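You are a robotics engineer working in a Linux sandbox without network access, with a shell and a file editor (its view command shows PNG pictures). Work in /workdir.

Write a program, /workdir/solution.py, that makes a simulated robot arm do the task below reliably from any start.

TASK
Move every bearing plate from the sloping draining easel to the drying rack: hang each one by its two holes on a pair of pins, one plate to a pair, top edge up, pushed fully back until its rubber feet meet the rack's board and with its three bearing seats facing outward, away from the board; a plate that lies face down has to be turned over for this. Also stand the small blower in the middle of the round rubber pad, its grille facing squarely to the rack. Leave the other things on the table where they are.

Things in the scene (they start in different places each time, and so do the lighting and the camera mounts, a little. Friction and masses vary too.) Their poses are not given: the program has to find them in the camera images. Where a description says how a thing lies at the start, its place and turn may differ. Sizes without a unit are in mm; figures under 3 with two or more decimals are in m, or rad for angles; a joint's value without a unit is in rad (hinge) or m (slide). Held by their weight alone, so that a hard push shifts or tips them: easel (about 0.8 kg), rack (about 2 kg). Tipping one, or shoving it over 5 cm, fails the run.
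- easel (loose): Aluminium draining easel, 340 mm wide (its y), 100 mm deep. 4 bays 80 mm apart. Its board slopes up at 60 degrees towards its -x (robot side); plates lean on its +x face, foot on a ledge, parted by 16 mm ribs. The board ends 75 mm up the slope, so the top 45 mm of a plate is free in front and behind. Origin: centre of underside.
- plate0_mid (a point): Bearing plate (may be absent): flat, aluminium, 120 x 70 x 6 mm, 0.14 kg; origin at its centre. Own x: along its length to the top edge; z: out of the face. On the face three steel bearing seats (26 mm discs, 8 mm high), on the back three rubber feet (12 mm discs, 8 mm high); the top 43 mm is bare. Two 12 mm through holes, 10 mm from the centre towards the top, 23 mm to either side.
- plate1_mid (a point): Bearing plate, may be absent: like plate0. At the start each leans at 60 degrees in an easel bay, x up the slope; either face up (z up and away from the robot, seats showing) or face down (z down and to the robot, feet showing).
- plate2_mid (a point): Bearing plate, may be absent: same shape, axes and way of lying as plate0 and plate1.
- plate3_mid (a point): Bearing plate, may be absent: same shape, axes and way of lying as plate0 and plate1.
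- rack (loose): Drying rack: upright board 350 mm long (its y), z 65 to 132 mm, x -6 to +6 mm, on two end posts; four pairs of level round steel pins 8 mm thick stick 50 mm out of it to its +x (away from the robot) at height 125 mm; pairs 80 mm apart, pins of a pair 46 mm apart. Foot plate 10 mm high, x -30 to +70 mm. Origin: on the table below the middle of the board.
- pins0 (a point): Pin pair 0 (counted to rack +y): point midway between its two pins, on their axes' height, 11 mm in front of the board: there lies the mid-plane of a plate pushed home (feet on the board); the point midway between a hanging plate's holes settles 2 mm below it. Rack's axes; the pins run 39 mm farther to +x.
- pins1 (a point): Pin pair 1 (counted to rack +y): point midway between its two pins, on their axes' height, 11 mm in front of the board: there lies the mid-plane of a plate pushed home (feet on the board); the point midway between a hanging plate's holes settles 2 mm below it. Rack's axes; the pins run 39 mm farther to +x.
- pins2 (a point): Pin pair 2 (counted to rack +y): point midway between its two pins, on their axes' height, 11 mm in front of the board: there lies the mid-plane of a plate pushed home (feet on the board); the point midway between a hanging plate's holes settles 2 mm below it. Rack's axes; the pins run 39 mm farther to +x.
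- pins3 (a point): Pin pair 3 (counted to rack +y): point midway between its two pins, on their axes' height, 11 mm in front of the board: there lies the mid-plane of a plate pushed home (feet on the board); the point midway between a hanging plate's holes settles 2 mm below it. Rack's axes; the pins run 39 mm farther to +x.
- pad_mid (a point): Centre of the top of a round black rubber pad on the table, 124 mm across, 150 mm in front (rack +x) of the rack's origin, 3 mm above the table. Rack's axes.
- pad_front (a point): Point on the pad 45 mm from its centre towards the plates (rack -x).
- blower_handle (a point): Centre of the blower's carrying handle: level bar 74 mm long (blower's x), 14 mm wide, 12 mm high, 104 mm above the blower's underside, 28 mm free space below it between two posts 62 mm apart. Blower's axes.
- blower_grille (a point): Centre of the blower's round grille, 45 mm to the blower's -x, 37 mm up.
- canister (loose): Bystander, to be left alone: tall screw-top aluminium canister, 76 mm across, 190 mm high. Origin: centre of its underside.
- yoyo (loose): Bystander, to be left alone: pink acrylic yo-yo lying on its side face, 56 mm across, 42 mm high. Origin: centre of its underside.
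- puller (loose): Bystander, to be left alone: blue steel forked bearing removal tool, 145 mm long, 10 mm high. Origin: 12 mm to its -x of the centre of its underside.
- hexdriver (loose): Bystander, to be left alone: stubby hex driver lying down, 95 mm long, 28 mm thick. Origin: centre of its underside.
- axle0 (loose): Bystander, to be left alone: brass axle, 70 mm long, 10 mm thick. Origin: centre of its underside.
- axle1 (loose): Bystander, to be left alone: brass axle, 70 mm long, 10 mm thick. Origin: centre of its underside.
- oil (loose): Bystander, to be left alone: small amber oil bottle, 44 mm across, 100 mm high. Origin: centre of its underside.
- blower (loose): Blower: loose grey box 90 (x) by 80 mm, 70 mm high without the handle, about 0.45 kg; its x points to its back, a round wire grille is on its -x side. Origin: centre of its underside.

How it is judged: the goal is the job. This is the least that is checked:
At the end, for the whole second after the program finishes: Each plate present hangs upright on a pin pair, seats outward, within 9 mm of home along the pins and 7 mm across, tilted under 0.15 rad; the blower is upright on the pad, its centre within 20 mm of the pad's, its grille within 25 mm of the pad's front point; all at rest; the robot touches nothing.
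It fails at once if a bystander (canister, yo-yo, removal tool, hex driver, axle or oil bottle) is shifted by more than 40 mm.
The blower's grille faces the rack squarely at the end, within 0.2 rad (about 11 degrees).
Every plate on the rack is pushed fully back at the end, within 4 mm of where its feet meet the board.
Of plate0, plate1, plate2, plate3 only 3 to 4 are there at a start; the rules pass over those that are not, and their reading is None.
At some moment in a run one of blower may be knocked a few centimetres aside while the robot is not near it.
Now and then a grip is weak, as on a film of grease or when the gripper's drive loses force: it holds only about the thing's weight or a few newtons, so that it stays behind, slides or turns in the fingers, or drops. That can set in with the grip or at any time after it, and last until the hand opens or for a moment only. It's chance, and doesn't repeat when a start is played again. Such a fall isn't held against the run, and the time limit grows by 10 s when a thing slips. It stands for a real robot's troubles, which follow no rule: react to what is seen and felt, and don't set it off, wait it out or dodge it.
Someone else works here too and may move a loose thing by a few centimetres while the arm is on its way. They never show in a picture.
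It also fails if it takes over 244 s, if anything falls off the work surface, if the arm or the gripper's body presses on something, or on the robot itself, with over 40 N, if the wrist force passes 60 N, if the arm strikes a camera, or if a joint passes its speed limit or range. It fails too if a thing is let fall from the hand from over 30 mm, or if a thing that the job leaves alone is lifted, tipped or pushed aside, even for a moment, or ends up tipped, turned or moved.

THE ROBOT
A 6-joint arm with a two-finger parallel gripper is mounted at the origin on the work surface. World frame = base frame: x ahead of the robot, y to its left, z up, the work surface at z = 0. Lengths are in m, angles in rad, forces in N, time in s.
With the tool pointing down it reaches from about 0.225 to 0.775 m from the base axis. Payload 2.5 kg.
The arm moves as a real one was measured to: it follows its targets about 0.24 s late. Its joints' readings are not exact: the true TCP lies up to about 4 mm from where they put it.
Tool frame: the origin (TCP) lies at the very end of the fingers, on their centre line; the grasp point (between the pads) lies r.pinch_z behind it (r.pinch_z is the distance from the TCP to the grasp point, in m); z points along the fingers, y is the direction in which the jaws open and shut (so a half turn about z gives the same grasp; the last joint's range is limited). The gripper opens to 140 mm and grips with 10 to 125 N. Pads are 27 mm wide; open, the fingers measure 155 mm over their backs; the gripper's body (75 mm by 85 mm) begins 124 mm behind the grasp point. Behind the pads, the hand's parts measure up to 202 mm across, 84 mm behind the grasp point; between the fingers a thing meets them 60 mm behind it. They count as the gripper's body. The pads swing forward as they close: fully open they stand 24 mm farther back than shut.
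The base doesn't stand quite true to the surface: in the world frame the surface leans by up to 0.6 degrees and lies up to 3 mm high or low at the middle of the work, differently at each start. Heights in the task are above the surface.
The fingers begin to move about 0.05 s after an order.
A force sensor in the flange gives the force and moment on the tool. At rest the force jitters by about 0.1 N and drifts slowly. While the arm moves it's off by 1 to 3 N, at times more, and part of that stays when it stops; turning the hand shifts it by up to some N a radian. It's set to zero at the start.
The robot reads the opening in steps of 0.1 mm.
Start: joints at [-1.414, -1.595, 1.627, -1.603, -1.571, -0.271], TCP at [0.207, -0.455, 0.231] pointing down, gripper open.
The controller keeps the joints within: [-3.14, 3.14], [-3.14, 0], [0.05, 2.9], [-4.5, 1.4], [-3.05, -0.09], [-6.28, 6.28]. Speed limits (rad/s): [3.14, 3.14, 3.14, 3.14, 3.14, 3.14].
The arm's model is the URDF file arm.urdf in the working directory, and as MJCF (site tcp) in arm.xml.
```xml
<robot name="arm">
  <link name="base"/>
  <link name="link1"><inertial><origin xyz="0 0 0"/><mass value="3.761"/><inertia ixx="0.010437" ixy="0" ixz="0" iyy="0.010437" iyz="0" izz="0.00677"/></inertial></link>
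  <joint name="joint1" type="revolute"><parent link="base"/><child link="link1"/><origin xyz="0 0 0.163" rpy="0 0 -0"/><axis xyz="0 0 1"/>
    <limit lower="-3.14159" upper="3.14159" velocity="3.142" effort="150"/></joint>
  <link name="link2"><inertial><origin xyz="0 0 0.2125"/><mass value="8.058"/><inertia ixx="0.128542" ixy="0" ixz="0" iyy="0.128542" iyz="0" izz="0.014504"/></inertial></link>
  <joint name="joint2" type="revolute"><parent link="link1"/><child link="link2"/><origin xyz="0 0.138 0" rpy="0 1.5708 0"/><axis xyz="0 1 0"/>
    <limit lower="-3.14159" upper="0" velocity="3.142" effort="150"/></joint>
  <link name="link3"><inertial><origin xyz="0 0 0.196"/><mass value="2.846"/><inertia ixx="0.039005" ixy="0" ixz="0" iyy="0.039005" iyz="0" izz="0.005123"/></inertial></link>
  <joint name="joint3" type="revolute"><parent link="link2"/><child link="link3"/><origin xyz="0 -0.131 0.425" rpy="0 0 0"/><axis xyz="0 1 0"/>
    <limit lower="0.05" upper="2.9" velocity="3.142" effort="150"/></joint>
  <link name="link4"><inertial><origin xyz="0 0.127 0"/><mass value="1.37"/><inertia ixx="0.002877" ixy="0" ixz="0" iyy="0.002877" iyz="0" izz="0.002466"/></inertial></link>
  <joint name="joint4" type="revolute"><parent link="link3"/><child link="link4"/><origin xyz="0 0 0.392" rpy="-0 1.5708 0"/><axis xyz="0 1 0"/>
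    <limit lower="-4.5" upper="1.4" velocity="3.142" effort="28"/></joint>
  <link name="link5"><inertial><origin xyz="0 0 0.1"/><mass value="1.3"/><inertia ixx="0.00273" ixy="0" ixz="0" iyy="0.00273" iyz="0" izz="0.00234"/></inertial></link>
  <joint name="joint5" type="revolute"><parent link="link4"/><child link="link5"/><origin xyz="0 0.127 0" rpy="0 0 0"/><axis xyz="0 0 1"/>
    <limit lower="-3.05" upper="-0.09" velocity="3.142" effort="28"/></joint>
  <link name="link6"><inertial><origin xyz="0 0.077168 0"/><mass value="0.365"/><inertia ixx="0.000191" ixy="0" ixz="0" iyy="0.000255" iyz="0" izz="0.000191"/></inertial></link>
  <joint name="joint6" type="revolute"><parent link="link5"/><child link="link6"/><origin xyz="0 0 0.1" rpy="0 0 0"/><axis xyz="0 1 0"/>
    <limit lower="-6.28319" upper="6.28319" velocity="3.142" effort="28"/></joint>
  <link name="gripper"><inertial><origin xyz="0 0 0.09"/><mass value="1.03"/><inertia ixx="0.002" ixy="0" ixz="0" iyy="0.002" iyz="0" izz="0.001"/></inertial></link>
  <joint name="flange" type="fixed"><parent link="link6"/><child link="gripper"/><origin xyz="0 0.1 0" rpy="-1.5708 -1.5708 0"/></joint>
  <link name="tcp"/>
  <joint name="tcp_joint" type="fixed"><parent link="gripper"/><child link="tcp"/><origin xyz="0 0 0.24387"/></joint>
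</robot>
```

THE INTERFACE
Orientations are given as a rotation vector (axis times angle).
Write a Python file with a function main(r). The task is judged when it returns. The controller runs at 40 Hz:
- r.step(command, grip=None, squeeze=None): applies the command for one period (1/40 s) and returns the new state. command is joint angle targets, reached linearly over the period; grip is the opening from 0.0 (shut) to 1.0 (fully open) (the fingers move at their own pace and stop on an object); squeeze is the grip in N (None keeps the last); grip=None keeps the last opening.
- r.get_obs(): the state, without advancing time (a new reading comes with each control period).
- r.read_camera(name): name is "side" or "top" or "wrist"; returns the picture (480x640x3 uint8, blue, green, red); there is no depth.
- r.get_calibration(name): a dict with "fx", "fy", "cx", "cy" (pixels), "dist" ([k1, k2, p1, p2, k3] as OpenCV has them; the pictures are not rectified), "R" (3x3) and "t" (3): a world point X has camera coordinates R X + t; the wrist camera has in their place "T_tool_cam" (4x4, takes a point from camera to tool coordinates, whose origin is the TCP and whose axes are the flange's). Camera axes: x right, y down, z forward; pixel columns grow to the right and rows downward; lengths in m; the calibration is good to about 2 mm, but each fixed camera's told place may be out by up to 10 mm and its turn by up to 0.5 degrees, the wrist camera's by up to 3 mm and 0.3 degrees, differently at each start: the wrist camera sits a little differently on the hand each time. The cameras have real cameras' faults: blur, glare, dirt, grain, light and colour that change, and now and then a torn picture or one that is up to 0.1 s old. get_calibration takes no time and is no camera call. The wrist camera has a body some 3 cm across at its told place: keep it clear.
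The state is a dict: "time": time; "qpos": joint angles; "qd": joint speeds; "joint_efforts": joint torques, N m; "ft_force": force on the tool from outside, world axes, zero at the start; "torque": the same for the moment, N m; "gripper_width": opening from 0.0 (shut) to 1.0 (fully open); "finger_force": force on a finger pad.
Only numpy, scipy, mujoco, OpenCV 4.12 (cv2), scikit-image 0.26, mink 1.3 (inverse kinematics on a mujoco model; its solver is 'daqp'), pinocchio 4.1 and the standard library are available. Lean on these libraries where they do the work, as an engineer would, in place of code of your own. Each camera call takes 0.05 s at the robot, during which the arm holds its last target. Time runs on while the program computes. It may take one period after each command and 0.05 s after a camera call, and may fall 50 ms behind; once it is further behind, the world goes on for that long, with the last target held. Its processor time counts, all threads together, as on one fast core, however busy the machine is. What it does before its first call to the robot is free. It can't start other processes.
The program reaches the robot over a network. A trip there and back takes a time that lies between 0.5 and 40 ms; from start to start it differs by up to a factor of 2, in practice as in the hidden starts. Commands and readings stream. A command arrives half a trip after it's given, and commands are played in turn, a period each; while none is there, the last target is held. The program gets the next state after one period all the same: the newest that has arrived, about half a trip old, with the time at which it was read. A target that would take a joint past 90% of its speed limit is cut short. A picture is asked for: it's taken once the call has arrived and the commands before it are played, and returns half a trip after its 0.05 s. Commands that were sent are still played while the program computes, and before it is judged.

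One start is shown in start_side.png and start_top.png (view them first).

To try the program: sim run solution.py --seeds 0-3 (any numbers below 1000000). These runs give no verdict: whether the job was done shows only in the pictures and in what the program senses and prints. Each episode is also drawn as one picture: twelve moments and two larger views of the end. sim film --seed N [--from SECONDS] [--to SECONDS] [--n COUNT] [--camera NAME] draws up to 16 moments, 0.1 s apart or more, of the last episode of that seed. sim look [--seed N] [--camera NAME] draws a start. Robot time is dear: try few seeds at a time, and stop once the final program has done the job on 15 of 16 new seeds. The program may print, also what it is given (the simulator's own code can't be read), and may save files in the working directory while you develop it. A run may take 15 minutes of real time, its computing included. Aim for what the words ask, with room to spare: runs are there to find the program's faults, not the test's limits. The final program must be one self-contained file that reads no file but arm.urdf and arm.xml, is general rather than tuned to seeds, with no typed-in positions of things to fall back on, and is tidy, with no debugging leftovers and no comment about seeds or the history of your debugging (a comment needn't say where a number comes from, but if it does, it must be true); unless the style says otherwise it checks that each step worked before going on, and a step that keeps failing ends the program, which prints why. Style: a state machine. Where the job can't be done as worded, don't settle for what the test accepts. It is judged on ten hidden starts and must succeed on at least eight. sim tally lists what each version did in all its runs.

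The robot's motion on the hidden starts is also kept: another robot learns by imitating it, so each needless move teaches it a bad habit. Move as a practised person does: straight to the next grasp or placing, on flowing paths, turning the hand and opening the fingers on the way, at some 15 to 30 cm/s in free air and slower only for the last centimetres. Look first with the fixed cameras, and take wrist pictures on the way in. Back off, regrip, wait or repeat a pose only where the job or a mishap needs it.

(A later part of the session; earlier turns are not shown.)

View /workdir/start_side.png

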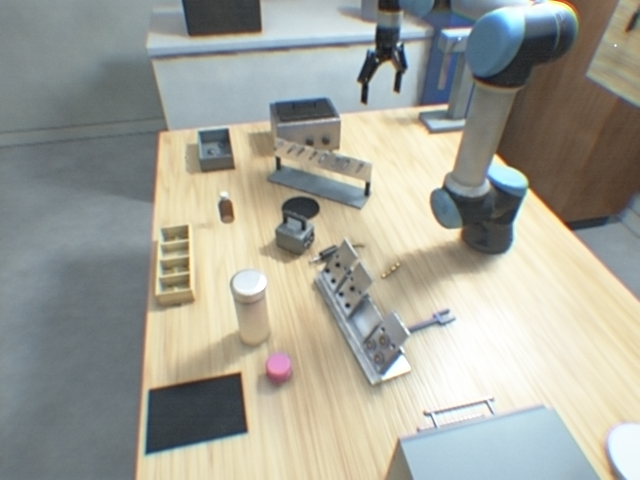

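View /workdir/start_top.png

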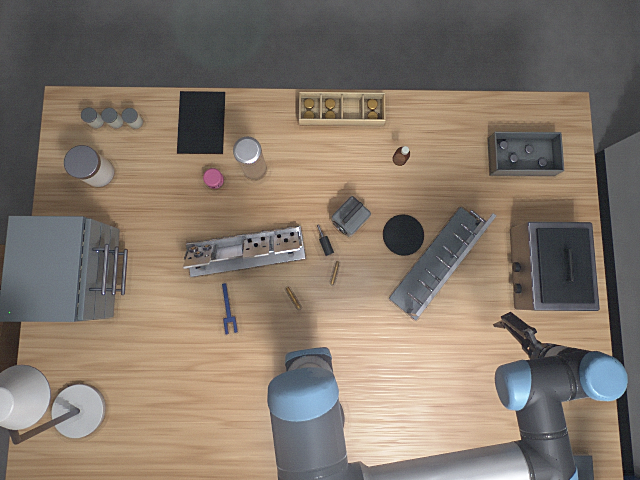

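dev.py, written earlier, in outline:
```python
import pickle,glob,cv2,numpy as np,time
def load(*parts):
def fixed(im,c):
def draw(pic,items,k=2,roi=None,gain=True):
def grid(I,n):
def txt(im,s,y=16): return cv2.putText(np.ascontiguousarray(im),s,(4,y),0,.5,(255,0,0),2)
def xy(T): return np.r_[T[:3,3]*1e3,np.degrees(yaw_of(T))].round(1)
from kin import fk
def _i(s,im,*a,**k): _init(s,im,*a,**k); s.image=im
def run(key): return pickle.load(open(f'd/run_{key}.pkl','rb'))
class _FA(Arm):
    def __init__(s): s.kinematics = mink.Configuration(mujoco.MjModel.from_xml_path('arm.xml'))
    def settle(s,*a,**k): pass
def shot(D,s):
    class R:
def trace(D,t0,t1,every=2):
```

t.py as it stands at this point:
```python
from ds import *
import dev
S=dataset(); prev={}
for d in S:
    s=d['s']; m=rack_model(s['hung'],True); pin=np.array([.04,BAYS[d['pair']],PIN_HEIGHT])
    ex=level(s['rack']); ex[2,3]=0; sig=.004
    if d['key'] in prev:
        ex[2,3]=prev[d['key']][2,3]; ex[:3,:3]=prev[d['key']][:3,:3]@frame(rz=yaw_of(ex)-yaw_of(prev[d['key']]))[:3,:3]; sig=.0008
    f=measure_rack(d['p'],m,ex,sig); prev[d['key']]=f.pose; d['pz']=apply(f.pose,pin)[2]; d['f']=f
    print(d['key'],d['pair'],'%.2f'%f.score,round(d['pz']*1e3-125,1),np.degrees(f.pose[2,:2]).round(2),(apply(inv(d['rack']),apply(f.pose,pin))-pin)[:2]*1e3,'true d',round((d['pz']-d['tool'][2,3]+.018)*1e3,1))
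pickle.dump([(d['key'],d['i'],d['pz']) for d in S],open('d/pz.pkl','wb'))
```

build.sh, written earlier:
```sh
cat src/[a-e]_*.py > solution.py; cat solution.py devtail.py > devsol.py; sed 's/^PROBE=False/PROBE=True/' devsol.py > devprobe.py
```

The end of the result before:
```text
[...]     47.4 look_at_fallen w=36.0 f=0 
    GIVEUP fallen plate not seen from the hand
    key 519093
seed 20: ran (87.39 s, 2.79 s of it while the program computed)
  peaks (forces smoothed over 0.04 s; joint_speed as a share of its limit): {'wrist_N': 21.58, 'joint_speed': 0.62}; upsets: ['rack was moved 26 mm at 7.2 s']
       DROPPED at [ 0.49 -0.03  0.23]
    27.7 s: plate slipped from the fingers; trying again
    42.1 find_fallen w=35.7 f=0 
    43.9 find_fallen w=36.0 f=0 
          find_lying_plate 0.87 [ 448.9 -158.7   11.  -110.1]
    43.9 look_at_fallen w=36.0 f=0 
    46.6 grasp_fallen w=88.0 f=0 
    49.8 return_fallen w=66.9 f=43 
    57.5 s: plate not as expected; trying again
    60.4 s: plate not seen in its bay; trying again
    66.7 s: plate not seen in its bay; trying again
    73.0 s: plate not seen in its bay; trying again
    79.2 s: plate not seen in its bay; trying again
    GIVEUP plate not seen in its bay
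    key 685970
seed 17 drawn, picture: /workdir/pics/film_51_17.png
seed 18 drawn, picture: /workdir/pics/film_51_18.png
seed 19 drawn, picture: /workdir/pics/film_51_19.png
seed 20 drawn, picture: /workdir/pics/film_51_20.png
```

```bash
cd /workdir; head -24 out.txt; cat > t.py <<'E'
from dev import *
I=[]
for key in (372404,519093,685970):
    D=run(key); s=[s for s in D['shots'] if s['state']=='find_fallen'][0]; I.append(cv2.resize(s['im'][110:340,130:500],(640,400)))
    s=[s for s in D['shots'] if s['state']=='end'][1]; I.append(cv2.resize(s['im'][130:380,160:560],(640,400)))
    s=[s for s in D['shots'] if s['state']=='look_at_fallen'][0]; I.append(draw(shot(D,s),[],1)[:400])
for s in [s for s in D['shots'] if s['obs']['time']>50 and s['cam']=='wrist'][:3]: I.append(draw(shot(D,s),[(easel_model,s['easel'])],1)[:400])
cv2.imwrite('m0.png',grid(I,3))
D=run(439107); I=[]
for s in [s for s in D['shots'] if s['cam']=='wrist'][1:5]:
    p=shot(D,s); I.append(draw(p,[],2,(220,0,470,400)))
cv2.imwrite('m1.png',grid(I,4))
E
python t.py
```

View /workdir/m0.png

View /workdir/m1.png

```text
seed 17: ran (22.47 s, 0.56 s of it while the program computed)
  peaks (forces smoothed over 0.04 s; joint_speed as a share of its limit): {'wrist_N': 3.96, 'joint_speed': 0.64}; upsets: ['blower knocked at 18.7 s']
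  printed:
    0.0 survey w=140.0 f=0 
    0.0 find_things w=140.0 f=0 
    0.0 choose w=140.0 f=0 {0: -1, 1: -1, 2: 1, 3: 1}
    0.0 look_at_plate w=140.0 f=0 
          find_plate 0.80 face -1 d=[  9.2 -11.8   0.    0.1]
    3.3 grasp_plate w=36.0 f=0 
    5.4 carry_plate w=4.5 f=42 
    8.2 align w=4.5 f=42 
          measure_rack 0.72 d=[ -0.9 -15.7   0.1   0.2] tilt [-0.33 -0.1 ]
          measure_held 0.85 [-1.3 -0.8  0.3 -0.6]
    8.4 thread w=4.5 f=42 
    9.6 check_home w=4.5 f=42 
    10.0 s: plate missed the pins; trying again
    10.0 align w=4.5 f=42 
          measure_rack 0.80 d=[-1.3 -0.8 -0.2  0.8] tilt [-0.34 -0.18]
          measure_held 0.83 [-8.3 -3.8  0.4 -3.5]
    10.2 thread w=4.5 f=42 
    11.0 check_home w=4.5 f=42 
    11.4 s: plate missed the pins; trying again
    11.4 align w=4.5 f=42 
          measure_rack 0.81 d=[-1.5 -0.4 -0.3  0.7] tilt [-0.27 -0.2 ]
```

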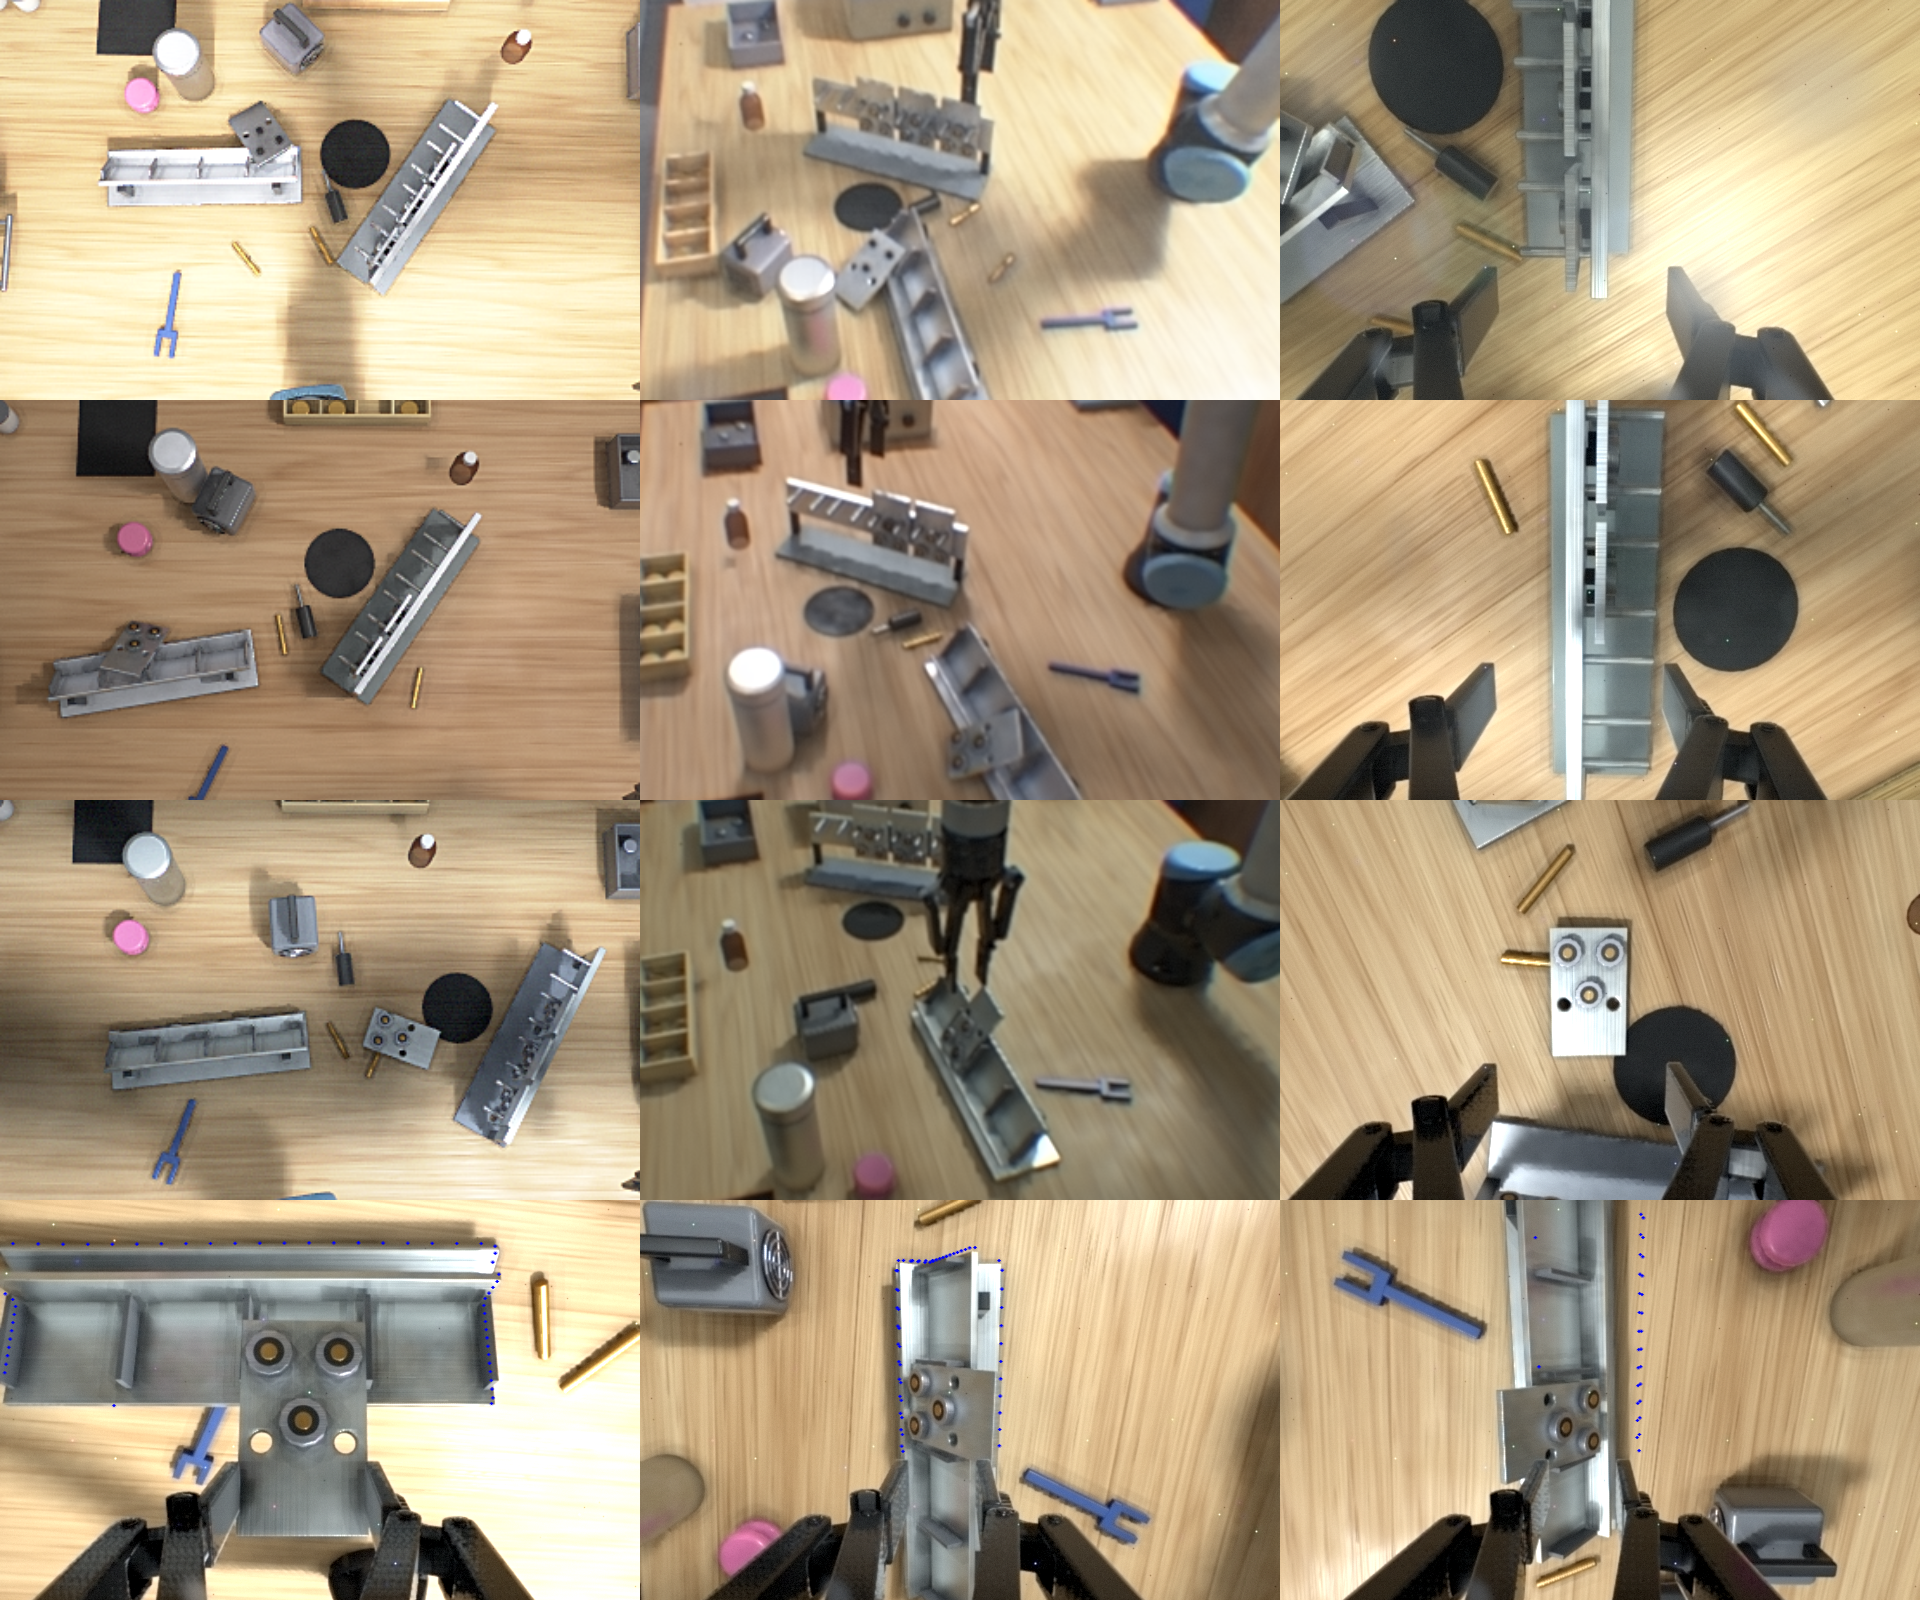

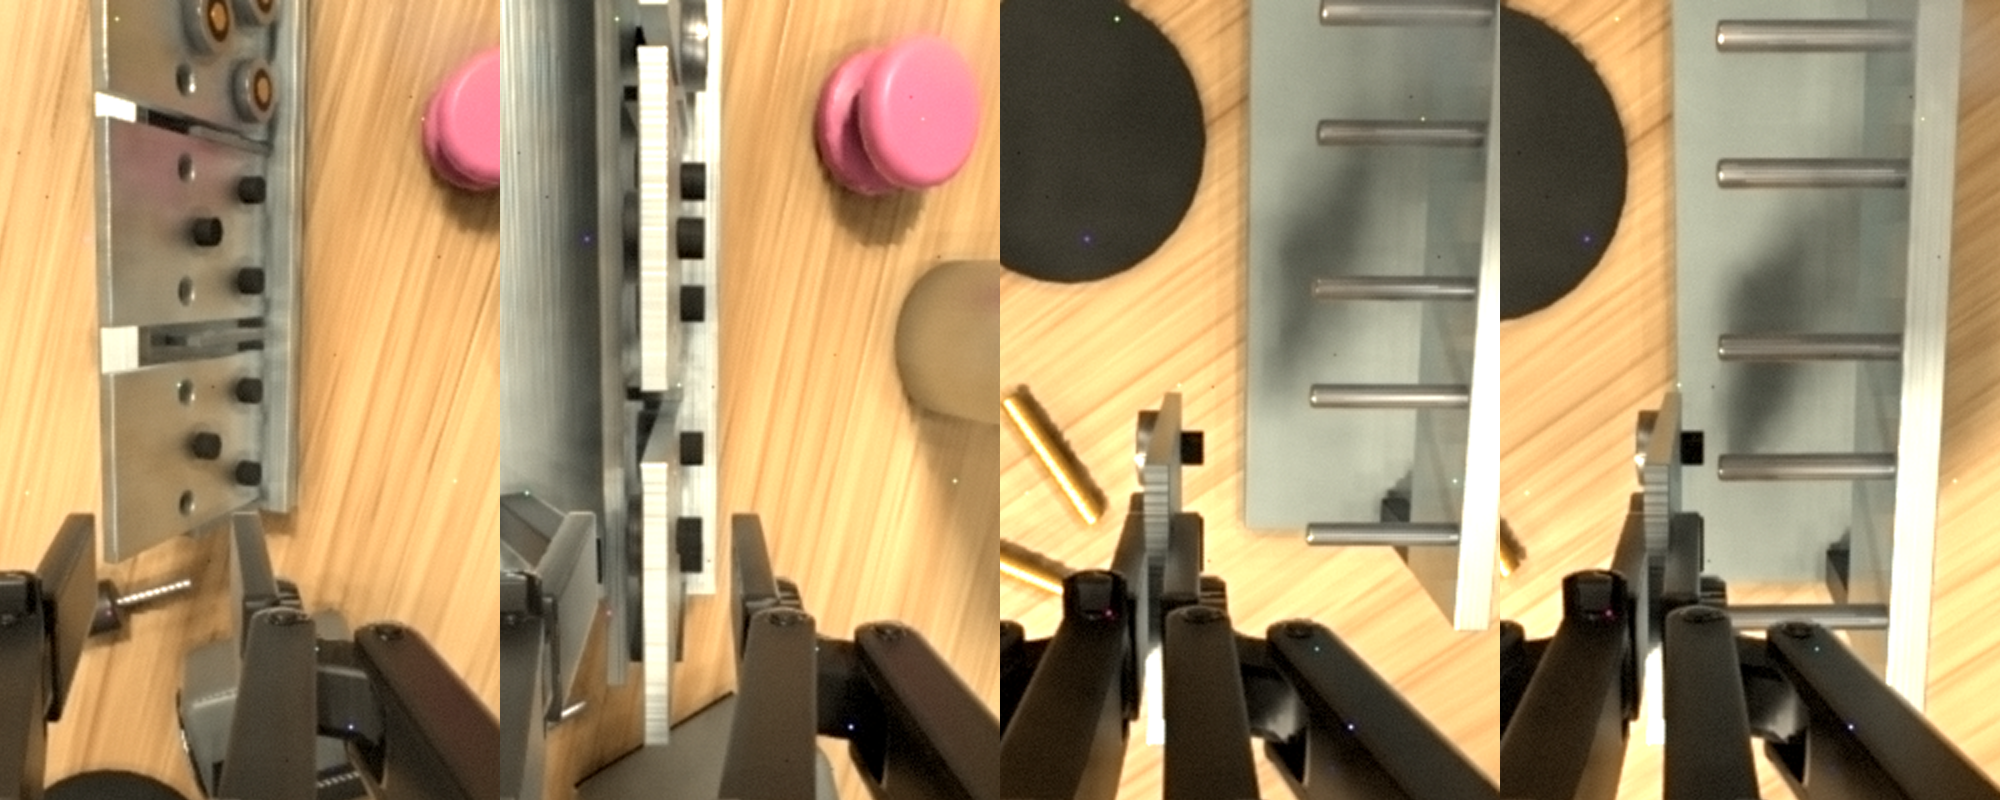

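```bash
cd /workdir; cat src/a_head.py src/b_models.py src/c_vision.py
```

```bash
cd /workdir; cat src/d_arm.py; cat build.sh devtail.py dev.py
```

```bash
cd /workdir; cat src/e_job.py
```

```text
"""Hang the bearing plates on the drying rack and stand the blower on its pad.

Things are found by matching wire models of them to edges in the pictures: roughly with the
top camera, then exactly with the wrist camera. Before a plate goes onto its pins, plate and
pins are measured in one and the same wrist picture, so that the errors of the arm and of the
camera's mount cancel. The job itself is the state machine in class Job. Units: m, rad, N, s.
"""
import copy
import itertools
from collections import Counter, namedtuple

import cv2
import mink
import mujoco
import numpy as np
from scipy.spatial.transform import Rotation

cv2.setNumThreads(1)


# ---------------------------------------------------------------- frames

def frame(x=0.0, y=0.0, z=0.0, rx=0.0, ry=0.0, rz=0.0):
    """4x4 pose from a position and a rotation vector."""
    T = np.eye(4)
    T[:3, :3] = cv2.Rodrigues(np.array([rx, ry, rz], float))[0]
    T[:3, 3] = x, y, z
    return T


def inv(T):
    return np.linalg.inv(T)


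def apply(T, points):
    return np.asarray(points) @ T[:3, :3].T + T[:3, 3]


def unit(v):
    return v / (np.linalg.norm(v, axis=-1, keepdims=True) + 1e-12)


def yaw_of(T):
    return np.arctan2(T[1, 0], T[0, 0])


def rotvec(R):
    return Rotation.from_matrix(R).as_rotvec()


def shifted(T, offset):
    """T moved by an offset given in world axes."""
    return frame(*offset) @ T


def at_height(pose, z):
    return shifted(pose, (0, 0, z - pose[2, 3]))


def level(pose):
    """The same place and heading, without tilt."""
    return frame(*pose[:3, 3], rz=yaw_of(pose))


def distance(a, b):
    """Between two poses, along the table."""
    return np.linalg.norm((a - b)[:2, 3])


def span(reach, step):
    """Offsets from -reach to reach, zero among them."""
    n = int(round(reach / step))
    return np.arange(-n, n + 1) * step


# ---------------------------------------------------------------- shapes

X, Y, Z = np.eye(3)
BAYS = (-0.12, -0.04, 0.04, 0.12)          # y of the easel's bays and of the rack's pin pairs
PINS = [y + side for y in BAYS for side in (-0.023, 0.023)]
PIN_HEIGHT, PIN_TIP, PIN_HOME = 0.125, 0.056, 0.017
HOLES = 0.010                              # plate x of the holes
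STUDS = ((0.0, 0.0), (-0.038, 0.019), (-0.038, -0.019))   # plate x, y of the seats and feet
PAD_OFFSET, PAD_RADIUS = 0.150, 0.062
HANDLE_HEIGHT = 0.104
UP, DOWN = 1, -1                           # which way a plate's face looks
LEAN = frame(-0.002, 0, 0.079) @ frame(ry=-2 * np.pi / 3) @ frame(rx=np.pi)   # plate in easel
UPRIGHT = frame(ry=-np.pi / 2) @ frame(rx=np.pi)                              # plate in rack
TURN_OVER = frame(rx=np.pi)
FLAT = frame(z=0.011)                                                         # plate on table
GRIP_X = 0.028                             # plate x of the fingertips that hold it by its top
HELD = frame(z=GRIP_X) @ np.array([[0, 1, 0, 0], [0, 0, -1, 0], [-1, 0, 0, 0], [0, 0, 0, 1.0]])

# What an edge looks like: darker inside, greyer inside than the wooden table, or any contrast.
DARK, GREY, ANY = range(3)
Edges = namedtuple('Edges', 'point along outward kind')
Box = namedtuple('Box', 'pose half')


def join(*parts):
    return Edges(*map(np.concatenate, zip(*parts)))


def pick(edges, keep):
    return Edges(*(a[keep] for a in edges))


def moved(T, e):
    return Edges(apply(T, e.point), e.along @ T[:3, :3].T, e.outward @ T[:3, :3].T, e.kind)


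def line(a, b, outward, kind, n):
    a, b = np.asarray(a, float), np.asarray(b, float)
    ones = np.ones((n, 1))
    return Edges(a + (b - a) * ((np.arange(n) + 0.5) / n)[:, None], ones * unit(b - a),
                 ones * unit(outward), np.full(n, kind))


def circle(centre, radius, kind, n, sign=1):
    angle = np.arange(n) * 2 * np.pi / n
    out = np.c_[np.cos(angle), np.sin(angle), np.zeros(n)]
    return Edges(np.asarray(centre) + radius * out, np.cross(Z, out), sign * out, np.full(n, kind))


def flanks(a, b, radius, eye, kind, n):
    """The two straight outlines of a cylinder from a to b, seen from eye."""
    a, b = np.asarray(a, float), np.asarray(b, float)
    side = unit(np.cross(b - a, eye - a))
    return join(*(line(a + s * radius * side, b + s * radius * side, s * side, kind, n)
                  for s in (1, -1)))


def box(x, y, z, pose=np.eye(4)):
    limits = np.array([x, y, z], float)
    return Box(pose @ frame(*limits.mean(1)), np.abs(np.diff(limits)[:, 0]) / 2)


def blocked(boxes, eye, points, reach=0.998):
    """Which rays from eye meet a box within reach times the way to their point."""
    hit = np.zeros(len(points), bool)
    for b in boxes:
        back = inv(b.pose)
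        origin = apply(back, eye)
        ray = apply(back, points) - origin + 1e-12
        t0, t1 = (-b.half - origin) / ray, (b.half - origin) / ray
        enter, leave = np.minimum(t0, t1).max(1), np.maximum(t0, t1).min(1)
        hit |= (enter < leave) & (enter < reach)
    return hit


def box_outline(b, eye, step):
    """Edges of a box between a face that looks at eye and one that looks away."""
    local = apply(inv(b.pose), eye)
    axes, parts = np.eye(3), []
    for i, s, t in itertools.product(range(3), (1, -1), (1, -1)):
        j, k = (i + 1) % 3, (i + 2) % 3
        if (s * local[j] > b.half[j]) != (t * local[k] > b.half[k]):
            middle = s * b.half[j] * axes[j] + t * b.half[k] * axes[k]
            outward = unit(np.cross(axes[i], local - middle))
            parts.append(line(middle - b.half[i] * axes[i], middle + b.half[i] * axes[i],
                              outward * np.sign(outward @ middle), ANY,
                              min(max(1, int(2 * b.half[i] / step)), 20)))
    return moved(b.pose, join(*parts))


def outline(boxes, eye, step):
    """Visible outlines of grey boxes; those seen against the table are of kind GREY."""
    e = join(*(box_outline(b, eye, step) for b in boxes))
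    e = pick(e, ~blocked(boxes, eye, e.point))
    e.kind[~blocked(boxes, eye, e.point + 0.003 * e.outward, np.inf)] = GREY
    return e


def plate_box(pose=np.eye(4)):
    return box((-0.060, 0.060), (-0.035, 0.035), (-0.003, 0.003), pose)


def bay_pose(bay):
    return frame(y=BAYS[bay]) @ LEAN


def hanging_pose(pair):
    return frame(PIN_HOME, BAYS[pair], PIN_HEIGHT - 0.002 - HOLES) @ UPRIGHT


EASEL_BOXES = [box((-0.050, 0.050), (-0.170, 0.170), (0, 0.008)),
               box((-0.066, 0.015), (-0.166, 0.166), (-0.017, -0.011), LEAN),
               box((-0.066, -0.060), (-0.166, 0.166), (-0.011, 0.017), LEAN)]
RACK_FOOT = box((-0.030, 0.070), (-0.175, 0.175), (0, 0.010))
RACK_BOARD = box((-0.006, 0.006), (-0.175, 0.175), (0.065, 0.132))
BLOWER_BODY = box((-0.044, 0.044), (-0.0385, 0.0385), (0.003, 0.068))
BLOWER_HANDLE = box((-0.037, 0.037), (-0.007, 0.007), (0.098, 0.110))


# A model is a function from the eye, in the thing's own frame, to the edges seen from there.

def easel_model(eye):
    """The easel's outline against the table, except where plates may hide it."""
    e = outline(EASEL_BOXES, eye, 0.006)
    hidden = blocked([plate_box(bay_pose(b)) for b in range(4)], eye, e.point)
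    return pick(e, (e.kind == GREY) & ~hidden)


def rack_model(taken=(), close=False):
    """The rack and its pad, with plates on the pairs in taken; from close by, with finer edges."""
    solids = [plate_box(hanging_pose(p)) for p in taken] + [RACK_BOARD]

    def model(eye):
        e = outline([RACK_FOOT, RACK_BOARD], eye, 0.006)
        parts = [pick(e, (e.kind == GREY) | (e.point[:, 2] > 0.13)),
                 circle((PAD_OFFSET, 0, 0.003), PAD_RADIUS, DARK, 24)]
        if close:
            parts += [line((x, -0.17, 0.132), (x, 0.17, 0.132), x * X, ANY, 30) for x in (0.006, -0.006)]
            parts.append(line((0.070, -0.17, 0.010), (0.070, 0.17, 0.010), X, GREY, 20))
            parts += [line((PIN_TIP, y - 0.002, PIN_HEIGHT), (PIN_TIP, y + 0.002, PIN_HEIGHT), X, ANY, 2)
                      for y in PINS]
        e = join(*parts)
        return pick(e, ~blocked(solids, eye, e.point))
    return model


def with_pins(model):
    """A rack model with the pins' flanks added: good for a search, too vague for a fit."""
    pins = [line((0.028, y + s, PIN_HEIGHT), (0.054, y + s, PIN_HEIGHT), Y, ANY, 3)
            for y in PINS for s in (-0.003, 0.003)]
    return lambda eye: join(model(eye), *pins)


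def pad_model(eye):
    return circle((0, 0, 0.003), PAD_RADIUS, DARK, 60)


def blower_model(eye, rim=GREY):
    handle = box_outline(BLOWER_HANDLE, eye, 0.004)
    handle.kind[:] = DARK
    body = box_outline(BLOWER_BODY, eye, 0.007)
    body.kind[:] = rim
    return join(handle, pick(body, ~blocked([BLOWER_HANDLE], eye, body.point)))


def blower_over_pad_model(eye):
    return blower_model(eye, ANY)


def stud_edges(face, eye):
    """The bearings' dark rings or the black feet on the +z side of a plate."""
    parts = []
    for x, y in STUDS:
        if face == UP:
            parts += [circle((x, y, 0.0115), 0.0085, DARK, 14),
                      circle((x, y, 0.0115), 0.0050, DARK, 10, sign=-1)]
        else:
            top, root = (circle((x, y, z), 0.006, DARK, 20) for z in (0.011, 0.003))
            near = top.outward @ (eye - (x, y, 0)) > 0
            parts += [pick(top, ~near), pick(root, near)]
    return join(*parts)


def feet_model(eye):
    return stud_edges(DOWN, eye)


def brass_model(eye):
    """The bearings as the top camera sees them: three yellow spots on grey."""
    return join(*(circle((x, y, 0.011), 0.008, GREY, 10, sign=-1) for x, y in STUDS))


def plate_model(face):
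    """A plate seen from +z, where it shows its seats (UP) or its feet (DOWN)."""
    def model(eye):
        rim = [line((0.060, -0.034, z), (0.060, 0.034, z), X, ANY, 8) for z in (0.003, -0.003)]
        rim += [line((0.015, y, 0.003), (0.058, y, 0.003), np.sign(y) * Y, ANY, 7)
                for y in (0.035, -0.035)]
        return join(stud_edges(face, eye), *rim)
    return model


def lying_model(studs):
    """A plate lying flat, as the top camera sees it, with the studs of the given model."""
    def model(eye):
        rim = box_outline(plate_box(), eye, 0.008)
        rim.kind[:] = GREY
        return join(rim, studs(eye))
    return model


def held_model(eye):
    """A plate between the fingers, which the wrist camera sees from beyond its top edge, on +y."""
    x, y = STUDS[1]
    near = [line((end, 0.035, -0.0018), (end, 0.035, 0.0018), Y, ANY, n)
            for end, n in ((0.060, 6), (-0.060, 3))]
    far = [line((0.060, -0.03485, 0.0003), (0.060, -0.03485, 0.0018), -Y, kind, 3) for kind in (ANY, GREY)]
    sides = [line((0.060, 0.018, z), (0.060, 0.033, z), z * Z, ANY, 3) for z in (0.003, -0.003)]
    foot = flanks((x, y, -0.0045), (x, y, -0.010), 0.0055, eye, DARK, 5)
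    sole = line((x, y - 0.004, -0.011), (x, y + 0.004, -0.011), -Z, DARK, 4)
    seat = flanks((x, y, 0.0065), (x, y, 0.010), 0.013, eye, ANY, 3)
    return join(*near, *far, *sides, foot, sole, pick(seat, seat.outward[:, 1] > 0))


def top_edge_model(eye):
    """The narrow top face of a plate."""
    sides = [line((0.060, -0.033, z), (0.060, 0.033, z), z * Z, ANY, 12) for z in (0.003, -0.003)]
    ends = [line((0.060, y, -0.002), (0.060, y, 0.002), y * Y, ANY, 4) for y in (0.035, -0.035)]
    return join(*sides, *ends)


def open_fingers_model(eye):
    """Outlines of the fingertips, fully open, in the tool frame."""
    parts = []
    for s in (1, -1):
        inner, outer, w, tip = s * 0.070, s * 0.0775, 0.0135, -0.0243
        parts += [line((w, inner, tip), (-w, inner, tip), -s * Y, DARK, 12),
                  line((w, inner, tip), (w, outer, tip), X, DARK, 6),
                  line((w, outer, tip), (w, outer, tip - 0.035), X, DARK, 12)]
    return join(*parts)


# ---------------------------------------------------------------- vision

Fit = namedtuple('Fit', 'pose score')


class Picture:
    """A camera picture, the camera's pose, and the matching of models to the picture."""

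    def __init__(self, image, calibration, pose, least_share=0.15):
        self.calibration, self.pose = calibration, pose
        self.least_share = least_share                      # of a model that has to be in view
        self.free = np.ones(image.shape[:2], np.uint8)      # 0 where the robot hides the scene
        floor = 4 + 0.2 * np.median(image[::8, ::8])
        blue, green, red = cv2.split(image.astype('f4') + np.float32(floor))
        self.light, self.grey = (blue + 2 * green + red) / 4, cv2.log(blue / red)
        self.level = cv2.blur(cv2.blur(self.light, (9, 9)), (9, 9))
        self._gradients = {}

    def project(self, points):
        c = self.calibration
        p = apply(inv(self.pose), points)
        x, y = (p[..., i] / np.maximum(p[..., 2], 0.01) for i in range(2))
        k1, k2, p1, p2, k3 = c['dist']
        r2 = x * x + y * y
        radial = 1 + r2 * (k1 + r2 * (k2 + r2 * k3))
        u = x * radial + 2 * p1 * x * y + p2 * (r2 + 2 * x * x)
        v = y * radial + 2 * p2 * x * y + p1 * (r2 + 2 * y * y)
        return np.stack([c['fx'] * u + c['cx'], c['fy'] * v + c['cy']], -1).astype('f4')

    def shows(self, pixels):
        u, v = np.rint(pixels).astype(int).T
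        h, w = self.free.shape
        inside = (u > 3) & (u < w - 4) & (v > 3) & (v < h - 4)
        return inside & (self.free[v * inside, u * inside] > 0)

    def gradients(self, blur):
        """Four channels: the steps in brightness and in greyness, each along u and v."""
        if blur not in self._gradients:
            channels = []
            for plane, sigma, level in ((self.light, blur, self.level), (self.grey, max(blur, 1.2), 1)):
                smooth = cv2.GaussianBlur(plane, (0, 0), sigma)
                gain = 2.5 * np.hypot(sigma, 0.8) / 8
                channels += [cv2.Sobel(smooth, cv2.CV_32F, *d, scale=gain) / level
                             for d in ((1, 0), (0, 1))]
            self._gradients[blur] = cv2.merge(channels)
        return self._gradients[blur]

    def lay_out(self, model, pose):
        """The model's edges in view, in its own frame, with their pixels and outward normals."""
        e = model(apply(inv(pose), self.pose[:3, 3]))
        pixels, ahead, outside = self.project(
            apply(pose, np.stack([e.point, e.point + 1e-3 * e.along, e.point + 1e-3 * e.outward])))
        normals = unit(ahead - pixels)[:, ::-1] * np.float32([1, -1])
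        normals *= np.where(((outside - pixels) * normals).sum(1) < 0, -1, 1)[:, None]
        keep = self.shows(pixels)
        keep &= keep.mean() >= self.least_share
        return pick(e, keep), pixels[keep], normals[keep]

    def response(self, kinds, pixels, normals, blur):
        """Step across each edge, positive if of the right kind, and the step along it.

        pixels has one row for each edge point and one column for each place tried.
        """
        g = cv2.remap(self.gradients(blur), pixels.astype('f4', copy=False), None, cv2.INTER_LINEAR)
        nu, nv = normals[:, :1], normals[:, 1:]
        light, grey = g[..., 0] * nu + g[..., 1] * nv, g[..., 2] * nu + g[..., 3] * nv
        kinds = kinds[:, None]
        across = np.where(kinds == DARK, light,
                          np.where(kinds == GREY, -1.5 * grey, np.hypot(light, 0.7 * grey)))
        along = np.where(kinds == GREY, 1.5 * (g[..., 2] * nv - g[..., 3] * nu),
                         g[..., 0] * nv - g[..., 1] * nu)
        return across, along

    def agreement(self, kinds, pixels, normals, blur):
        """Mean over the edge points, for each place tried: near 1 on a match, near 0 off it."""
        across, along = self.response(kinds, pixels, normals, blur)
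        return ((across * np.abs(across) - 0.5 * along ** 2 * (kinds == ANY)[:, None])
                / (across ** 2 + along ** 2 + 0.12 ** 2)).mean(0)

    def score(self, model, pose, blur=0.8):
        e, pixels, normals = self.lay_out(model, pose)
        if len(pixels) < 12:
            return 0.0
        return float(self.agreement(e.kind, pixels[:, None], normals, blur)[0])

    def search(self, model, poses, reach, step, blur, axes=(X, Y)):
        """Best match among the poses, each also tried at a grid of shifts along two world axes."""
        grid = np.array(list(itertools.product(*(span(r, step) for r in np.broadcast_to(reach, 2)))),
                        'f4')
        best = Fit(poses[0], -1.0)
        for pose in poses:
            e, pixels, normals = self.lay_out(model, pose)
            if len(pixels) < 12:
                continue
            points = apply(pose, e.point)
            rates = np.stack([self.project(points + 0.01 * a) - pixels for a in axes], 1) / 0.01
            scores = self.agreement(e.kind, pixels[:, None] + grid @ rates, normals, blur)
            i = scores.argmax()
            if scores[i] > best.score:
                best = Fit(shifted(pose, grid[i] @ np.array(axes)), float(scores[i]))
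        return best

    def refine(self, model, start, sigma, windows=(4, 2.5, 1.5), prior=None):
        """Fit the model to the nearest edges by robust least squares.

        sigma says how far the pose may be from prior along and about the prior's own axes.
        """
        prior = start if prior is None else prior
        offset = inv(prior) @ start
        sigma = np.asarray(sigma) + 1e-9
        p = np.r_[offset[:3, 3], rotvec(offset[:3, :3])] / sigma
        for window in windows:
            pose = prior @ frame(*p * sigma)
            e, pixels, normals = self.lay_out(model, pose)
            if len(pixels) < 12:
                return Fit(pose, 0.0)
            steps = span(window + 0.5, 0.5).astype('f4')
            across, _ = self.response(e.kind, pixels[:, None] + steps[:, None] * normals[:, None],
                                      normals, 0.8)
            left, mid, right = across[:, :-2], across[:, 1:-1], across[:, 2:]
            peaks = (mid >= left) & (mid > right) & (mid > 0.02)
            merit = peaks * mid * np.exp(-0.5 * (steps[1:-1] / window) ** 2)
            at = np.arange(len(pixels)), merit.argmax(1)
            bend = np.minimum(left[at] - 2 * mid[at] + right[at], -1e-6)
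            gap = np.where(peaks[at], steps[1:-1][at[1]] + 0.25 * (left[at] - right[at]) / bend, 0)
            trust = peaks[at] * mid[at] ** 2 / (mid[at] ** 2 + 0.1 ** 2)
            nudged = np.stack([apply(prior @ frame(*p * sigma + d), e.point) for d in 1e-3 * np.eye(6)])
            J = ((self.project(nudged) - pixels) * normals).sum(2).T * sigma / 1e-3
            change = np.zeros(6)
            for scale in (window / 2, window / 3, window / 4):
                w = trust / (1 + ((gap - J @ change) / max(scale, 0.5)) ** 2) / 0.7 ** 2
                change = np.linalg.solve(J.T * w @ J + np.eye(6), J.T * w @ gap - p)
            p += change
        pose = prior @ frame(*p * sigma)
        return Fit(pose, self.score(model, pose))


ON_TABLE = (0.02, 0.02, 0, 0, 0, 0.1)      # refine's sigma for a thing at a known height


def turns(pose, reach, step):
    return [pose @ frame(rz=a) for a in span(reach, step)]


def relocate(picture, model, pose, reach=0.06, turn=0.3):
    """Find a thing in the top picture near where it was."""
    rough = picture.search(model, turns(pose, turn, 0.06), reach, 0.006, 2.0)
    return picture.refine(model, rough.pose, ON_TABLE)


def patches(picture, plane, height, size, angles, count):
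    """Poses of the likeliest oblongs within reach in which plane is higher than around them."""
    cell = 0.008
    xs, ys = np.arange(0.0, 1.0, cell), np.arange(-0.8, 0.8, cell)
    ground = np.stack(np.meshgrid(xs, ys, [height], indexing='ij'), -1)[:, :, 0]
    view = cv2.remap(cv2.GaussianBlur(plane, (0, 0), 1.5), picture.project(ground), None,
                     cv2.INTER_LINEAR, borderMode=cv2.BORDER_REPLICATE)
    u, v = np.meshgrid(*[span(np.hypot(*size) / 2 + 0.03, cell)] * 2, indexing='ij')
    maps = []
    for a in angles:
        out = np.maximum(np.abs(u * np.cos(a) + v * np.sin(a)) - size[0] / 2,
                         np.abs(v * np.cos(a) - u * np.sin(a)) - size[1] / 2)
        inside, around = out < 0, (out > cell) & (out < 0.03)
        left = u * np.cos(a) + v * np.sin(a) > 0
        maps.append(np.minimum(*(cv2.filter2D(view, -1, np.float32(inside / inside.sum() - s / s.sum()))
                                 for s in (around & left, around & ~left))))
    radius = np.hypot(ground[..., 0], ground[..., 1])
    best = np.where((radius > 0.22) & (radius < 0.82), np.max(maps, 0), -np.inf)
    which, poses = np.argmax(maps, 0), []
    for _ in range(count):
        at = np.unravel_index(best.argmax(), best.shape)
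        poses.append(frame(*ground[at][:2], rz=angles[which[at]]))
        best[np.linalg.norm(ground - ground[at], axis=2) < 0.6 * max(size)] = -np.inf
    return poses


def best_of(fits):
    return max(fits, key=lambda f: f.score)


def first_good(fits, good=0.65):
    """The first fit that is good, or else the best."""
    seen = []
    for fit in fits:
        if fit.score > good:
            return fit
        seen.append(fit)
    return best_of(seen)


def find_fixtures(picture):
    """Rack and easel in a top picture, with nothing known beforehand; the pad tells them apart."""
    pad = best_of(picture.refine(pad_model, picture.search(pad_model, [p], 0.02, 0.004, 2.0).pose,
                                 ON_TABLE)
                  for p in patches(picture, -cv2.log(picture.light), 0, (0.11, 0.11), [0], 4))
    bars = patches(picture, picture.grey, 0.03, (0.10, 0.35), span(np.pi / 2, np.pi / 16), 6)
    facing = [b if b[:3, 0] @ (pad.pose - b)[:3, 3] > 0 else b @ frame(rz=np.pi) for b in bars]
    i = np.argmin([np.linalg.norm(apply(b, 0.13 * X) - pad.pose[:3, 3]) for b in facing])
    rack = relocate(picture, rack_model(), facing[i] @ frame(-0.015), 0.06, 0.12)
    others = [b if b[:3, 0] @ b[:3, 3] > 0 else b @ frame(rz=np.pi) for b in bars[:i] + bars[i + 1:]]
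    easel = first_good(relocate(picture, easel_model, b, 0.06, 0.12) for b in others)
    return rack, easel


def find_blower(picture):
    """The blower in a top picture; which end has the grille is left open."""
    spots = patches(picture, picture.grey, 0.05, (0.09, 0.09), [0], 10)
    rough = (picture.search(blower_model, turns(p, np.pi / 2, 0.2), 0.018, 0.006, 1.2) for p in spots)
    return first_good(picture.refine(blower_model, f.pose, ON_TABLE) for f in rough)


def read_bays(picture, easel):
    """Which bays hold a plate, and which way it faces, from a top picture: {bay: UP or DOWN}."""
    faces = {}
    for bay in range(4):
        feet, brass = (picture.search(m, [easel @ bay_pose(bay)], (0.004, 0.006), 0.002, 0.8,
                                      (easel[:3, 0], easel[:3, 1])).score
                       for m in (feet_model, brass_model))
        if feet > 0.45 or brass > 0.25:
            faces[bay] = DOWN if feet - brass > 0.28 else UP
    return faces


def find_plate(picture, poses, reach, lean, sigma):
    """A plate that lies at lean from near one of the poses: its fit, and the side it shows."""
    fits = {}
    for face in (UP, DOWN):
        def model(eye):
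            return moved(lean, plate_model(face)(apply(inv(lean), eye)))
        fits[face] = picture.refine(model, picture.search(model, poses, reach, 0.0016, 1.2).pose, sigma)
    face = max(fits, key=lambda f: fits[f].score)
    return Fit(fits[face].pose @ lean, fits[face].score), face


def bevel_offset(view, plate, y, z, reach):
    """How far along plate y the middle of the change in brightness at a top corner lies from y."""
    offsets = span(reach + 0.0001, 0.0001)
    points = np.stack(np.meshgrid([0.060], y + offsets, np.linspace(*z, 6)), -1)[:, 0]
    profile = cv2.remap(view.light, view.project(apply(plate, points)), None, cv2.INTER_CUBIC).mean(1)
    return np.average(offsets[1:-1], weights=np.abs(profile[2:] - profile[:-2]) + 1e-6)


def measure_held(view, expected):
    """Pose in the tool frame of the plate between the fingers, also if it has slid or turned."""
    def fit(poses, reach, step, prior=None):
        rough = view.search(held_model, poses, reach, step, 0.8, (X, Z)).pose
        return view.refine(held_model, rough, (0.005, 0.005, 0.001, 0, 0.005, 0.01), (2, 1.5, 1.5), prior)
    best = fit(turns(expected, 0.01, 0.01), (0.004, 0.007), 0.0005, expected)
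    slid = fit(turns(HELD @ frame(-0.011), 0.08, 0.01), (0.007, 0.015), 0.0007)
    if max(best.score, slid.score) < 0.5:
        slid = fit(turns(HELD @ frame(-0.011), 0.36, 0.02), (0.03, 0.016), 0.001)
    if slid.score > best.score + 0.05:
        best = slid
    # The depth comes from the top edge's width, and a glint on a corner's bevel widens it.
    near = bevel_offset(view, best.pose, 0.035, (-0.0015, 0.0015), 0.001)
    far = bevel_offset(view, best.pose, -0.03485, (0.0003, 0.0018), 0.002)
    nearer = np.clip(0.0009 + 8.2 * near - 3.5 * far, -0.003, 0.003)
    return Fit(best.pose @ frame(nearer, 0.2 * nearer), best.score)


def find_hanging(picture, rack, pair):
    """The plate on a pin pair, wherever it is along the pins."""
    middle = rack @ frame(0.016) @ hanging_pose(pair)
    rough = picture.search(top_edge_model, [middle], (0.019, 0.003), 0.0005, 0.8, rack[:3, :2].T)
    return picture.refine(top_edge_model, rough.pose, (0, 0.002, 0.002, 0.01, 0, 0), (1.5,))


def centre_on_pins(picture, rack, height, height_sigma):
    """Correct the rack's pose across its pins and in height; also return how clear they were.

    The pins are mirrors, so they are taken as the bands 8 mm wide in which brightness varies.
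    """
    step = 0.00025
    across, along = span(0.016, step), np.arange(0.024, 0.053, 0.001)
    s = np.abs(span(0.008, step))
    band = np.clip((0.0049 - s) / 0.0008, -1, 1)
    eye = apply(inv(rack), picture.pose[:3, 3])
    dy, dz = np.meshgrid(span(0.005, 0.0001), span(0.008, 0.0002))
    total, count = np.zeros_like(dy), 0
    for y in PINS:
        strip = np.stack(np.meshgrid(along, y + across, [PIN_HEIGHT], indexing='ij'), -1)[:, :, 0]
        pixels = picture.project(apply(rack, strip))
        rows = picture.shows(pixels[:, 36]) & picture.shows(pixels[:, -37])
        if rows.sum() < 10:
            continue
        profile = cv2.remap(picture.light, pixels[rows], None, cv2.INTER_LINEAR,
                            borderMode=cv2.BORDER_REPLICATE).mean(0)
        slope = np.abs(np.gradient(np.log(profile), step))
        busy = cv2.morphologyEx(slope[None] ** 2 / (slope[None] ** 2 + 25 ** 2), cv2.MORPH_CLOSE,
                                np.ones((1, 9)))[0]
        match = np.convolve(busy, band, 'same') / band.clip(0).sum()
        total += np.interp(dy + dz * (y - eye[1]) / (eye[2] - PIN_HEIGHT), across, match)
        count += 1
    if count == 0:
        return Fit(rack, 0.0)
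    weight = total / 0.04 - 0.5 * ((rack[2, 3] + dz - height) / height_sigma) ** 2
    weight = np.exp(weight - weight.max())
    shift = frame(0, np.average(dy, weights=weight), np.average(dz, weights=weight))
    return Fit(rack @ shift, float(np.average(total, weights=weight) / count))


def measure_rack(picture, model, expected, height_sigma):
    """The rack's pose from a wrist picture, also if it was moved. Its height is from the pins alone."""
    def fit(turn, reach, step, blur):
        pins = picture.search(with_pins(model), turns(expected, turn, 0.03), reach, step, blur)
        for windows in ((4, 2.5), (2, 1.5)):
            rack = picture.refine(model, pins.pose, (0.01, 0.01, 0, 0.002, 0.002, 0.05), windows)
            pins = centre_on_pins(picture, rack.pose, expected[2, 3], height_sigma)
        return Fit(pins.pose, min(rack.score, pins.score))
    return first_good((fit(*a) for a in ((0.03, 0.02, 0.002, 1.2), (0.21, 0.045, 0.003, 2.0))), 0.58)


def find_lying_plate(picture):
    """A plate that lies about on the table, in a top picture."""
    spots = patches(picture, picture.grey, 0.011, (0.07, 0.12), span(np.pi / 2, np.pi / 8), 24)
    fits = []
    for spot, studs in itertools.product(spots, (feet_model, brass_model)):
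        model = lying_model(studs)
        poses = [p for side in (1, -1) for p in turns(spot @ FLAT @ frame(rz=side * np.pi / 2), 0.3, 0.15)]
        fits.append((picture.search(model, poses, 0.024, 0.004, 1.2), model))
    fits.sort(key=lambda f: -f[0].score)
    return best_of(picture.refine(model, fit.pose, ON_TABLE) for fit, model in fits[:3])


def shows_grille(picture, blower):
    """Whether the blower's -x end has the grille's rings and spokes, not the back's level slits."""
    points = np.stack(np.meshgrid([-0.047], span(0.02, 0.001), 0.037 + span(0.015, 0.002)), -1)[:, 0]
    patch = cv2.remap(cv2.GaussianBlur(picture.light, (0, 0), 0.7), picture.project(apply(blower, points)),
                      None, cv2.INTER_LINEAR)
    sideways, upward = (np.abs(np.diff(patch, axis=a)).mean() for a in (0, 1))
    return sideways > 0.45 * upward
```

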